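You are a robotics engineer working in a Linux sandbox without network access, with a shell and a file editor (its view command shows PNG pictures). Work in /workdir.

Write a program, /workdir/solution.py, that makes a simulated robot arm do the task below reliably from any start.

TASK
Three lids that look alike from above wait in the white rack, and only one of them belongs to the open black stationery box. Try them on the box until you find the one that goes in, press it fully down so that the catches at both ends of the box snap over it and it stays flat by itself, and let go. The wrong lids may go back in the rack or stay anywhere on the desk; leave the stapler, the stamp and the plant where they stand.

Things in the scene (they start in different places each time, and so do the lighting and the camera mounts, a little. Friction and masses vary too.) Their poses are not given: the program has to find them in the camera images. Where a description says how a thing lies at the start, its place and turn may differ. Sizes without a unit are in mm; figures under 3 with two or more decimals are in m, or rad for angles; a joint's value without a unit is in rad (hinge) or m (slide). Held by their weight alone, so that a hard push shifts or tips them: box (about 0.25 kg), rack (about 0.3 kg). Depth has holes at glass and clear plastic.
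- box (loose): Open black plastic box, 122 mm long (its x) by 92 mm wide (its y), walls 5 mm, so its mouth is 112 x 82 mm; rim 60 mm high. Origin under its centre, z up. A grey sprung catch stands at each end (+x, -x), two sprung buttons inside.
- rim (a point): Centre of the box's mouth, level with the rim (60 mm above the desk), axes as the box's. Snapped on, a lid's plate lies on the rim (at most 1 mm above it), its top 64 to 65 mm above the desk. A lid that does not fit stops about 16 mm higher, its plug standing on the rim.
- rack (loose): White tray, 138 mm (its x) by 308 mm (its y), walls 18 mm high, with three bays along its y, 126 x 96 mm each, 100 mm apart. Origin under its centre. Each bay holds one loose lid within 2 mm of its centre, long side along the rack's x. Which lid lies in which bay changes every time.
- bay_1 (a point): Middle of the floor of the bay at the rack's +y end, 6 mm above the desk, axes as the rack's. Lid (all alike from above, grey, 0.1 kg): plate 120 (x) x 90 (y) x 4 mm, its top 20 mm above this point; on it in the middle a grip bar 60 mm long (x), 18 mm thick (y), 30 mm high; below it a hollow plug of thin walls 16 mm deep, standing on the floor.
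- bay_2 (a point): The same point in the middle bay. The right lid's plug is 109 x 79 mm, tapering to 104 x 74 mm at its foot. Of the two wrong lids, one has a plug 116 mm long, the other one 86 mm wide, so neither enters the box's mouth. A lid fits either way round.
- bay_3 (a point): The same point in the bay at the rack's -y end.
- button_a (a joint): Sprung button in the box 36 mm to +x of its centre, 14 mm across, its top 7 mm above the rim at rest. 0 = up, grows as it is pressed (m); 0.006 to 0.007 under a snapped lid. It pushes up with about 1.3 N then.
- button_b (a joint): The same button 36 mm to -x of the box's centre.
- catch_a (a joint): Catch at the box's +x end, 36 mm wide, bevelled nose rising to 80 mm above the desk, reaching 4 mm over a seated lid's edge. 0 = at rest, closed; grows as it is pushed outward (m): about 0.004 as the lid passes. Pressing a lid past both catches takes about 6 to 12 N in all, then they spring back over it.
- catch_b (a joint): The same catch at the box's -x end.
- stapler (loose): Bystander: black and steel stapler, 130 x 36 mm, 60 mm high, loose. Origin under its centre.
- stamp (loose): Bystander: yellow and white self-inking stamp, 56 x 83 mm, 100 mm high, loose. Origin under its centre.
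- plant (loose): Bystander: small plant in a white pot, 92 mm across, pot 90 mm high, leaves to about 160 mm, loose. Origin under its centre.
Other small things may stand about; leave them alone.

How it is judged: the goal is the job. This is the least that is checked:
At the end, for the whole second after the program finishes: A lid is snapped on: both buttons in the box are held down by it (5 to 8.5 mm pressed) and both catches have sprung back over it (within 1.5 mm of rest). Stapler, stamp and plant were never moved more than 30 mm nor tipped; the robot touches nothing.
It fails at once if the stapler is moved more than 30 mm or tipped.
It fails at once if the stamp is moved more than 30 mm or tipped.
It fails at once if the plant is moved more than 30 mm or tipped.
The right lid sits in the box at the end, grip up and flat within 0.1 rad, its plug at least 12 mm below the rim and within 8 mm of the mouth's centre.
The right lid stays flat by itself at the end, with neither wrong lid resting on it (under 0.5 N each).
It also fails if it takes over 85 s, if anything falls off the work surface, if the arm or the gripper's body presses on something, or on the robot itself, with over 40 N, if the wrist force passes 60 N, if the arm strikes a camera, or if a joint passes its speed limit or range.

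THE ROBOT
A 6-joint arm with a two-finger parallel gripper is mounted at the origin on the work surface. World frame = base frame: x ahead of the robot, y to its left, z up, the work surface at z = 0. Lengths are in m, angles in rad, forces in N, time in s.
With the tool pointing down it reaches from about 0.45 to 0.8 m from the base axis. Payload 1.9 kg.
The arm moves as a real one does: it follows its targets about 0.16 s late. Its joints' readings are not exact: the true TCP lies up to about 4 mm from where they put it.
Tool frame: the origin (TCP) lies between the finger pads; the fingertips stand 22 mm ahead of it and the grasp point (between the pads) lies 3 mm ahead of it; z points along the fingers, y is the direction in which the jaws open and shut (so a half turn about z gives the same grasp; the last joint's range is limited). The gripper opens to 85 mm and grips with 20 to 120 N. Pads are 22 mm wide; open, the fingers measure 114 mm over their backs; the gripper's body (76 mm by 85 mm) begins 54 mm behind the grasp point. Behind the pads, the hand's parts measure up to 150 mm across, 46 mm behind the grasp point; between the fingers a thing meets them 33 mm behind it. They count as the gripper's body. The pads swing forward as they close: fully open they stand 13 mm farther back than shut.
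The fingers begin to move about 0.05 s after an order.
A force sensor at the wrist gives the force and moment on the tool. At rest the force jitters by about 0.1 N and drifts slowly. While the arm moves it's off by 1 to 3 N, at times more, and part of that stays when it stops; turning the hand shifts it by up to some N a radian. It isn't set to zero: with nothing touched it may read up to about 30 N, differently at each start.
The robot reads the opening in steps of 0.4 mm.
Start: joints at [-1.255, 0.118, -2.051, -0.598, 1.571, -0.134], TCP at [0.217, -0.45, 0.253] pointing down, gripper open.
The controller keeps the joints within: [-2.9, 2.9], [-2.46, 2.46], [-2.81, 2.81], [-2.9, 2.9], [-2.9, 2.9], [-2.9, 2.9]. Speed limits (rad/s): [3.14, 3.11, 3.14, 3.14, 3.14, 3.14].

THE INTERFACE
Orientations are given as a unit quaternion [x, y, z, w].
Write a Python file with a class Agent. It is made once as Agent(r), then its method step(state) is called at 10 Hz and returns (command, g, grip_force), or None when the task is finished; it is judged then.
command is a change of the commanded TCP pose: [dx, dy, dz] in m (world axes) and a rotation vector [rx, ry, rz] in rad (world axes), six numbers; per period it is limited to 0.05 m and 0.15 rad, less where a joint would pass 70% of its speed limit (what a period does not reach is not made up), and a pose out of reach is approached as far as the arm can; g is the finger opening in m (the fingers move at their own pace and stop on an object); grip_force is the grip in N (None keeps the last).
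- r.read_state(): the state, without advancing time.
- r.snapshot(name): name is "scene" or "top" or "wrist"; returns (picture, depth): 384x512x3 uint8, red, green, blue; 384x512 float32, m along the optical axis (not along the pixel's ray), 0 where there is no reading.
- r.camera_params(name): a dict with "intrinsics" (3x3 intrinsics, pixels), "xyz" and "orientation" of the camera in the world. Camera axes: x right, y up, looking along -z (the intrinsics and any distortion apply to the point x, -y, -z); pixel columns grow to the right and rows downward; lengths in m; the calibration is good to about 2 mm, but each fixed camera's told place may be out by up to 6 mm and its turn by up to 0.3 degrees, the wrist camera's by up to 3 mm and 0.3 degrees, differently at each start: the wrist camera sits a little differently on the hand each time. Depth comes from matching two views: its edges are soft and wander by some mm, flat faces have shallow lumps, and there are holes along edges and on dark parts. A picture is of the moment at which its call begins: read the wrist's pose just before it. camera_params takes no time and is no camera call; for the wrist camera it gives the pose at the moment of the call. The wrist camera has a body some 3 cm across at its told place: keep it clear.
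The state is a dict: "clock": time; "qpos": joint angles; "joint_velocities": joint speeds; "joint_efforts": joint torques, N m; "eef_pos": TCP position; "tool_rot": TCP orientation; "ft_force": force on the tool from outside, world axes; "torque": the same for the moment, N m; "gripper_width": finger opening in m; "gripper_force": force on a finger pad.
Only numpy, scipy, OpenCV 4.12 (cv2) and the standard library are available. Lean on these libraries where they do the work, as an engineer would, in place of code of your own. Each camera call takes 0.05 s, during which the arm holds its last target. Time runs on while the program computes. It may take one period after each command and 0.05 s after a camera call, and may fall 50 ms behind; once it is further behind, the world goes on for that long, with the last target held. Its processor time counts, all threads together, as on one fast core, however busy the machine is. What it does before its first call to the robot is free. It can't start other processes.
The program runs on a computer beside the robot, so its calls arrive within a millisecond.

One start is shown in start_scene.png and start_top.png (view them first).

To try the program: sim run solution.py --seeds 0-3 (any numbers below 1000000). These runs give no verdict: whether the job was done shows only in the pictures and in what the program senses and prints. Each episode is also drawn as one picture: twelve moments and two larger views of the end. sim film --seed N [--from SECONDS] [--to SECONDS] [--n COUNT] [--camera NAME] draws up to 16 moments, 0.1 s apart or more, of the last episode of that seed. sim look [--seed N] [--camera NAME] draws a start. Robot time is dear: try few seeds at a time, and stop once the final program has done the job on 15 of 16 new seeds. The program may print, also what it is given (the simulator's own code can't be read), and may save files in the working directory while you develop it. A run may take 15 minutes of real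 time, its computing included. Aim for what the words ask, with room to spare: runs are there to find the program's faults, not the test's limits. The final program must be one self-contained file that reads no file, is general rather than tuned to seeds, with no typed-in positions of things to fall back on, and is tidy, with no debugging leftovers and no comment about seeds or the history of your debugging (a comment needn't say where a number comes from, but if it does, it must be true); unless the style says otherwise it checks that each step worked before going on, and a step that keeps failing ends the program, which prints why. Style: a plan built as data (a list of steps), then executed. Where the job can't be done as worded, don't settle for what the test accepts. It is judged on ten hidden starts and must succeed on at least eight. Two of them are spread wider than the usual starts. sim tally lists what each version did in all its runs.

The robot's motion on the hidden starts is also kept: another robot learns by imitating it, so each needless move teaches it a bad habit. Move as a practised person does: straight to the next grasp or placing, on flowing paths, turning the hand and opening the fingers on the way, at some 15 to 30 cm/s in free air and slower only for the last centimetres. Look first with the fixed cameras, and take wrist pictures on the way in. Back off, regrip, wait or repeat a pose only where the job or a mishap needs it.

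View /workdir/start_scene.png

View /workdir/start_top.png

```bash
cd /workdir; ls -la; sim --help; sim run --help; sim look --help; nproc; python3 -c "import matplotlib; print(1)"
```

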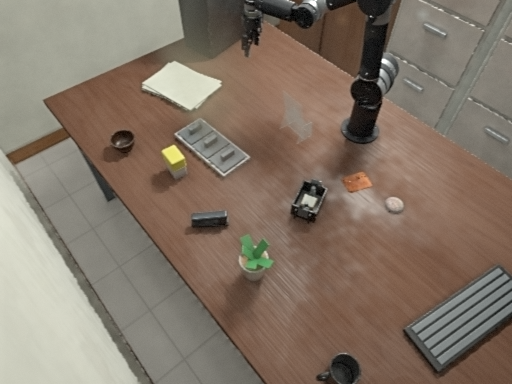

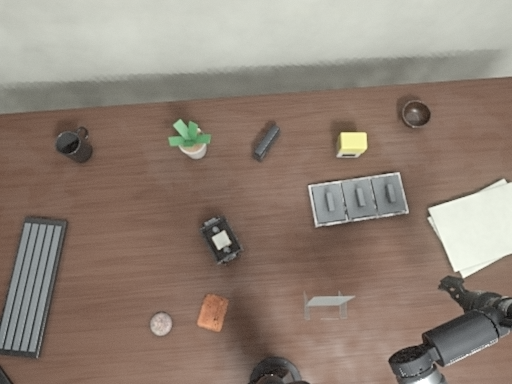

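```text
total 528
drwxr-xr-x  3 agent agent   4096 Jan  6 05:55 .
drwxr-xr-x 23 root  root    4096 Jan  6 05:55 ..
drwxr-xr-x  2 agent agent   4096 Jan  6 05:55 pics
-rw-r--r--  1 agent agent 271997 Jan  1  1970 start_scene.png
-rw-r--r--  1 agent agent 252449 Jan  1  1970 start_top.png
usage: sim [-h] {run,look,film,tally} ...

positional arguments:
  {run,look,film,tally}

options:
  -h, --help            show this help message and exit
usage: sim run [-h] [--seeds SEEDS] [--film] program

positional arguments:
  program

options:
  -h, --help     show this help message and exit
  --seeds SEEDS
  --film
usage: sim look [-h] [--seed SEED] [--camera CAMERA]

options:
  -h, --help       show this help message and exit
  --seed SEED
  --camera CAMERA
4
Traceback (most recent call last):
  File "<string>", line 1, in <module>
    import matplotlib; print(1)
    ^^^^^^^^^^^^^^^^^
ModuleNotFoundError: No module named 'matplotlib'
```

```bash
cd /workdir; mkdir -p d; cat > cap.py <<'E'
import numpy as np, pickle, time, os
class Agent:
    def __init__(s,r): s.r=r
    def step(s,st):
        o={'st':st}
        for n in ('scene','top','wrist'):
            o[n]=(s.r.camera_params(n),)+tuple(s.r.snapshot(n))
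        k=len(os.listdir('d'))
        pickle.dump(o,open('d/c%d.pkl'%time.time_ns(),'wb'))
        print(st,[o[n][0] for n in ('scene','top','wrist')])
        return None
E
sim run cap.py --seeds 0-7; ls d pics
```

```text
seed 0: ran (1.45 s)
  peaks (forces smoothed over 0.04 s; joint_speed as a share of its limit): {'wrist_N': 0.02, 'joint_speed': 0.0}
  printed:
    {'clock': 0.0, 'qpos': array([-1.2550112 ,  0.11819894, -2.05136737, -0.597556  ,  1.57079935,
           -0.13402918]), 'joint_velocities': array([ 0.00166467, -0.00083985, -0.00313499, -0.00070581, -0.00238896,
            0.0001403 ]), 'joint_efforts': array([ 3.85686945e-02, -1.84953723e+01,  1.51541730e+01, -4.43904623e+00,
           -6.66587173e-03,  1.86719813e-02]), 'eef_pos': array([ 0.21733594, -0.45004956,  0.25279304]), 'tool_rot': array([ 8.46994034e-01, -5.31602048e-01, -4.65421116e-04, -3.89645553e-04]), 'ft_force': array([  8.12732787,  15.94599461, -26.73028935]), 'torque': array([ 0.49962581, -0.0211308 ,  0.1398371 ]), 'gripper_force': 0.0, 'gripper_width': 0.085323} [{'intrinsics': array([[392.36002848,   0.        , 255.90726219],
           [  0.        , 392.36002848, 192.46938845],
           [  0.        ,   0.        ,   1.        ]]), 'xyz': array([1.09944825, 0.60576391, 1.20584021]), 'orientation': array([0.11077216, 0.27678558, 0.89085846, 0.34276883])}, {'intrinsics': array([[360.49630072,   0.        , 257.10198128],
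           [  0.        , 360.49630072, 189.95458196],
           [  0.        ,   0.        ,   1.        ]]), 'xyz': array([0.33020868, 0.01078722, 1.18456235]), 'orientation': array([-0.07686878,  0.07717654,  0.71165571, -0.69403251])}, {'intrinsics': array([[271.40922465,   0.        , 258.26160745],
           [  0.        , 271.40922465, 193.80635115],
           [  0.        ,   0.        ,   1.        ]]), 'xyz': array([ 0.25670057, -0.50442556,  0.37266864]), 'orientation': array([ 0.02992237, -0.13006308,  0.96600423, -0.22141382])}]
seed 1: ran (1.45 s)
  peaks (forces smoothed over 0.04 s; joint_speed as a share of its limit): {'wrist_N': 0.02, 'joint_speed': 0.0}
  printed:
    {'clock': 0.0, 'qpos': array([-1.25499761,  0.11821139, -2.05138632, -0.59756953,  1.57080319,
           -0.13399324]), 'joint_velocities': array([-0.00042907,  0.00063609, -0.00268843,  0.00042829,  0.00343726,
            0.00278211]), 'joint_efforts': array([  0.04870835, -18.55668677,  15.17731525,  -4.4321023 ,
             0.04500354,   0.04351136]), 'eef_pos': array([ 0.21734144, -0.45004225,  0.25278118]), 'tool_rot': array([ 8.46988088e-01, -5.31611512e-01, -4.71070305e-04, -3.96828947e-04]), 'ft_force': array([  2.46448672, -14.9698686 ,  -6.88650934]), 'torque': array([0.04196387, 0.00941772, 0.00194395]), 'gripper_force': 0.0, 'gripper_width': 0.085323} [{'intrinsics': array([[392.36002848,   0.        , 255.90726219],
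           [  0.        , 392.36002848, 192.46938845],
           [  0.        ,   0.        ,   1.        ]]), 'xyz': array([1.10224167, 0.58435015, 1.16746564]), 'orientation': array([0.11332399, 0.27527054, 0.88591655, 0.35571852])}, {'intrinsics': array([[360.49630072,   0.        , 257.10198128],
           [  0.        , 360.49630072, 189.95458196],
           [  0.        ,   0.        ,   1.        ]]), 'xyz': array([0.31270266, 0.02135976, 1.20562174]), 'orientation': array([-0.08162091,  0.07788014,  0.7166421 , -0.68825635])}, {'intrinsics': array([[271.40922465,   0.        , 258.26160745],
           [  0.        , 271.40922465, 193.80635115],
           [  0.        ,   0.        ,   1.        ]]), 'xyz': array([ 0.25670239, -0.50442489,  0.37266769]), 'orientation': array([ 0.02992237, -0.13006308,  0.96600423, -0.22141382])}]
seed 2: ran (1.45 s)
  peaks (forces smoothed over 0.04 s; joint_speed as a share of its limit): {'wrist_N': 0.02, 'joint_speed': 0.0}
  printed:
    {'clock': 0.0, 'qpos': array([-1.25497932,  0.11821186, -2.05137758, -0.59755727,  1.5707884 ,
           -0.13398234]), 'joint_velocities': array([-0.00080664, -0.00125427,  0.00182241,  0.00164671,  0.00197019,
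           -0.002086  ]), 'joint_efforts': array([ 3.87366685e-02, -1.85979030e+01,  1.51523458e+01, -4.43997837e+00,
           -2.42311952e-03, -3.37126855e-02]), 'eef_pos': array([ 0.21734706, -0.45003988,  0.25278229]), 'tool_rot': array([ 8.46990053e-01, -5.31608379e-01, -4.77337005e-04, -3.92417516e-04]), 'ft_force': array([ -0.60475126,  -5.89512569, -22.87749347]), 'torque': array([ 0.16864222, -0.333431  ,  0.08220006]), 'gripper_force': 0.0, 'gripper_width': 0.085323} [{'intrinsics': array([[392.36002848,   0.        , 255.90726219],
           [  0.        , 392.36002848, 192.46938845],
           [  0.        ,   0.        ,   1.        ]]), 'xyz': array([1.11875657, 0.61192083, 1.19160946]), 'orientation': array([0.10539168, 0.28488538, 0.88540296, 0.35184443])}, {'intrinsics': array([[360.49630072,   0.        , 257.10198128],
           [  0.        , 360.49630072, 189.95458196],
           [  0.        ,   0.        ,   1.        ]]), 'xyz': array([0.32413206, 0.03831507, 1.21093115]), 'orientation': array([-0.073675  ,  0.08332919,  0.7370186 , -0.6666572 ])}, {'intrinsics': array([[271.40922465,   0.        , 258.26160745],
           [  0.        , 271.40922465, 193.80635115],
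           [  0.        ,   0.        ,   1.        ]]), 'xyz': array([ 0.25670261, -0.50442482,  0.37266757]), 'orientation': array([ 0.02992237, -0.13006308,  0.96600423, -0.22141382])}]
seed 3: ran (1.45 s)
  peaks (forces smoothed over 0.04 s; joint_speed as a share of its limit): {'wrist_N': 0.02, 'joint_speed': 0.0}
  printed:
    {'clock': 0.0, 'qpos': array([-1.2549925 ,  0.11820941, -2.05139115, -0.59755881,  1.57082147,
           -0.1340004 ]), 'joint_velocities': array([-0.00130526,  0.00161513,  0.00022839,  0.00224941, -0.00046252,
           -0.00137498]), 'joint_efforts': array([-3.98266679e-04, -1.86671504e+01,  1.51418118e+01, -4.38752043e+00,
            1.96415052e-02, -6.73664703e-03]), 'eef_pos': array([ 0.21734603, -0.45003628,  0.25277768]), 'tool_rot': array([ 8.46991343e-01, -5.31606318e-01, -4.70429919e-04, -4.08196138e-04]), 'ft_force': array([ 7.45608957, -0.16848725,  0.42576959]), 'torque': array([-0.00953699, -0.09546934,  0.06253327]), 'gripper_force': 0.0, 'gripper_width': 0.085323} [{'intrinsics': array([[392.36002848,   0.        , 255.90726219],
           [  0.        , 392.36002848, 192.46938845],
           [  0.        ,   0.        ,   1.        ]]), 'xyz': array([1.1179804 , 0.5964801 , 1.19288435]), 'orientation': array([0.1077887 , 0.28091715, 0.88697362, 0.35034976])}, {'intrinsics': array([[360.49630072,   0.        , 257.10198128],
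           [  0.        , 360.49630072, 189.95458196],
           [  0.        ,   0.        ,   1.        ]]), 'xyz': array([0.33716177, 0.02151682, 1.21184148]), 'orientation': array([ 0.07037261, -0.06465821, -0.69592696,  0.71172514])}, {'intrinsics': array([[271.40922465,   0.        , 258.26160745],
           [  0.        , 271.40922465, 193.80635115],
           [  0.        ,   0.        ,   1.        ]]), 'xyz': array([ 0.25670126, -0.50442589,  0.37266792]), 'orientation': array([ 0.02992237, -0.13006308,  0.96600423, -0.22141382])}]
seed 4: ran (1.45 s)
  peaks (forces smoothed over 0.04 s; joint_speed as a share of its limit): {'wrist_N': 0.02, 'joint_speed': 0.0}
  printed:
    {'clock': 0.0, 'qpos': array([-1.25499441,  0.11821196, -2.05138142, -0.59754792,  1.57080602,
           -0.13400132]), 'joint_velocities': array([-0.00018028,  0.00081932, -0.00096415, -0.00079717, -0.00126183,
            0.00086051]), 'joint_efforts': array([  0.03058223, -18.63418221,  15.14160236,  -4.4214359 ,
            -0.04423943,  -0.02561833]), 'eef_pos': array([ 0.21734263, -0.45003893,  0.2527785 ]), 'tool_rot': array([ 8.46991083e-01, -5.31606729e-01, -4.76800476e-04, -4.03448054e-04]), 'ft_force': array([-18.39945004,  -1.4128952 ,  -5.6379818 ]), 'torque': array([-0.07314203,  0.5021872 ,  0.12097475]), 'gripper_force': 0.0, 'gripper_width': 0.085323} [{'intrinsics': array([[392.36002848,   0.        , 255.90726219],
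           [  0.        , 392.36002848, 192.46938845],
           [  0.        ,   0.        ,   1.        ]]), 'xyz': array([1.11555174, 0.62156298, 1.1925247 ]), 'orientation': array([0.11407837, 0.28528071, 0.88128389, 0.35908182])}, {'intrinsics': array([[360.49630072,   0.        , 257.10198128],
           [  0.        , 360.49630072, 189.95458196],
           [  0.        ,   0.        ,   1.        ]]), 'xyz': array([0.31375873, 0.00825686, 1.20901061]), 'orientation': array([ 0.08213945, -0.07810954, -0.67201391,  0.73181235])}, {'intrinsics': array([[271.40922465,   0.        , 258.26160745],
           [  0.        , 271.40922465, 193.80635115],
           [  0.        ,   0.        ,   1.        ]]), 'xyz': array([ 0.25670305, -0.50442434,  0.37266754]), 'orientation': array([ 0.02992237, -0.13006308,  0.96600423, -0.22141382])}]
seed 5: ran (1.45 s)
  peaks (forces smoothed over 0.04 s; joint_speed as a share of its limit): {'wrist_N': 0.02, 'joint_speed': 0.0}
  printed:
    {'clock': 0.0, 'qpos': array([-1.25499148,  0.11819756, -2.05138495, -0.59757953,  1.5708086 ,
           -0.1340184 ]), 'joint_velocities': array([ 9.73351143e-04,  3.29774360e-03, -1.57905264e-03, -2.14803859e-03,
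            1.06874908e-03,  9.26943294e-05]), 'joint_efforts': array([  0.03520728, -18.71987996,  15.09476883,  -4.39988471,
            -0.05678906,   0.02173752]), 'eef_pos': array([ 0.21734607, -0.45004311,  0.25279079]), 'tool_rot': array([ 8.46996411e-01, -5.31598265e-01, -4.59647921e-04, -3.90846388e-04]), 'ft_force': array([  3.78427305, -18.80490992,  -3.62801053]), 'torque': array([-1.2889816 , -0.16220521, -0.50887754]), 'gripper_force': 0.0, 'gripper_width': 0.085323} [{'intrinsics': array([[392.36002848,   0.        , 255.90726219],
           [  0.        , 392.36002848, 192.46938845],
           [  0.        ,   0.        ,   1.        ]]), 'xyz': array([1.10577991, 0.59355907, 1.19171389]), 'orientation': array([0.11052494, 0.27886448, 0.89521658, 0.32955443])}, {'intrinsics': array([[360.49630072,   0.        , 257.10198128],
           [  0.        , 360.49630072, 189.95458196],
           [  0.        ,   0.        ,   1.        ]]), 'xyz': array([0.32265595, 0.03320286, 1.19668347]), 'orientation': array([-0.07301968,  0.07879519,  0.73873972, -0.66537438])}, {'intrinsics': array([[271.40922465,   0.        , 258.26160745],
           [  0.        , 271.40922465, 193.80635115],
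           [  0.        ,   0.        ,   1.        ]]), 'xyz': array([ 0.25670141, -0.50442542,  0.3726681 ]), 'orientation': array([ 0.02992237, -0.13006308,  0.96600423, -0.22141382])}]
seed 6: ran (1.45 s)
  peaks (forces smoothed over 0.04 s; joint_speed as a share of its limit): {'wrist_N': 0.02, 'joint_speed': 0.0}
  printed:
    {'clock': 0.0, 'qpos': array([-1.25501242,  0.11819532, -2.05138544, -0.59756464,  1.57078389,
           -0.13398468]), 'joint_velocities': array([-0.00148614,  0.00271277,  0.00012009, -0.00103624, -0.00083437,
            0.00108639]), 'joint_efforts': array([ 1.60425125e-02, -1.86391173e+01,  1.51492521e+01, -4.37761771e+00,
            4.23260632e-02,  2.08770591e-02]), 'eef_pos': array([ 0.21733093, -0.45004621,  0.25278849]), 'tool_rot': array([ 8.46981884e-01, -5.31621403e-01, -4.72610923e-04, -3.85556966e-04]), 'ft_force': array([-8.45809146, 21.11690172,  2.37758667]), 'torque': array([ 0.64340216,  0.32898483, -0.66818095]), 'gripper_force': 0.0, 'gripper_width': 0.085323} [{'intrinsics': array([[392.36002848,   0.        , 255.90726219],
           [  0.        , 392.36002848, 192.46938845],
           [  0.        ,   0.        ,   1.        ]]), 'xyz': array([1.10111074, 0.59996534, 1.19838133]), 'orientation': array([0.10853471, 0.27529243, 0.88870984, 0.3501844 ])}, {'intrinsics': array([[360.49630072,   0.        , 257.10198128],
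           [  0.        , 360.49630072, 189.95458196],
           [  0.        ,   0.        ,   1.        ]]), 'xyz': array([0.34982257, 0.00720506, 1.19909236]), 'orientation': array([ 0.07004566, -0.07268932, -0.69452186,  0.71235472])}, {'intrinsics': array([[271.40922465,   0.        , 258.26160745],
           [  0.        , 271.40922465, 193.80635115],
           [  0.        ,   0.        ,   1.        ]]), 'xyz': array([ 0.25670214, -0.50442527,  0.37266764]), 'orientation': array([ 0.02992237, -0.13006308,  0.96600423, -0.22141382])}]
seed 7: ran (1.45 s)
  peaks (forces smoothed over 0.04 s; joint_speed as a share of its limit): {'wrist_N': 0.02, 'joint_speed': 0.0}
  printed:
    {'clock': 0.0, 'qpos': array([-1.25500744,  0.11821243, -2.05138834, -0.59758475,  1.57080613,
           -0.134014  ]), 'joint_velocities': array([-1.05671676e-03,  2.16731962e-04,  5.70158910e-05,  8.26972513e-04,
            2.64615849e-03, -1.60983756e-03]), 'joint_efforts': array([  0.02936811, -18.58639954,  15.11135319,  -4.33302569,
            -0.038251  ,  -0.06505717]), 'eef_pos': array([ 0.21733831, -0.45004641,  0.252783  ]), 'tool_rot': array([ 8.46990996e-01, -5.31606886e-01, -4.65445756e-04, -3.94071888e-04]), 'ft_force': array([  4.41766727, -14.85006566,   1.68305864]), 'torque': array([-0.34473409, -0.12359571, -0.16333227]), 'gripper_force': 0.0, 'gripper_width': 0.085323} [{'intrinsics': array([[392.36002848,   0.        , 255.90726219],
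           [  0.        , 392.36002848, 192.46938845],
           [  0.        ,   0.        ,   1.        ]]), 'xyz': array([1.09369723, 0.58858271, 1.16680449]), 'orientation': array([0.10526069, 0.28356297, 0.88573592, 0.35211379])}, {'intrinsics': array([[360.49630072,   0.        , 257.10198128],
           [  0.        , 360.49630072, 189.95458196],
           [  0.        ,   0.        ,   1.        ]]), 'xyz': array([0.30949895, 0.01193268, 1.18963799]), 'orientation': array([ 0.0834205 , -0.07994296, -0.66404705,  0.73870946])}, {'intrinsics': array([[271.40922465,   0.        , 258.26160745],
           [  0.        , 271.40922465, 193.80635115],
           [  0.        ,   0.        ,   1.        ]]), 'xyz': array([ 0.25670473, -0.50442454,  0.37266616]), 'orientation': array([ 0.02992237, -0.13006308,  0.96600423, -0.22141382])}]
8 run
d:
c1799214949224860760.pkl
c1799214949480366644.pkl
c1799214949547849904.pkl
c1799214950168611349.pkl
c1799214960037124716.pkl
c1799214961613078411.pkl
c1799214961716065542.pkl
c1799214962420916412.pkl

pics:
```

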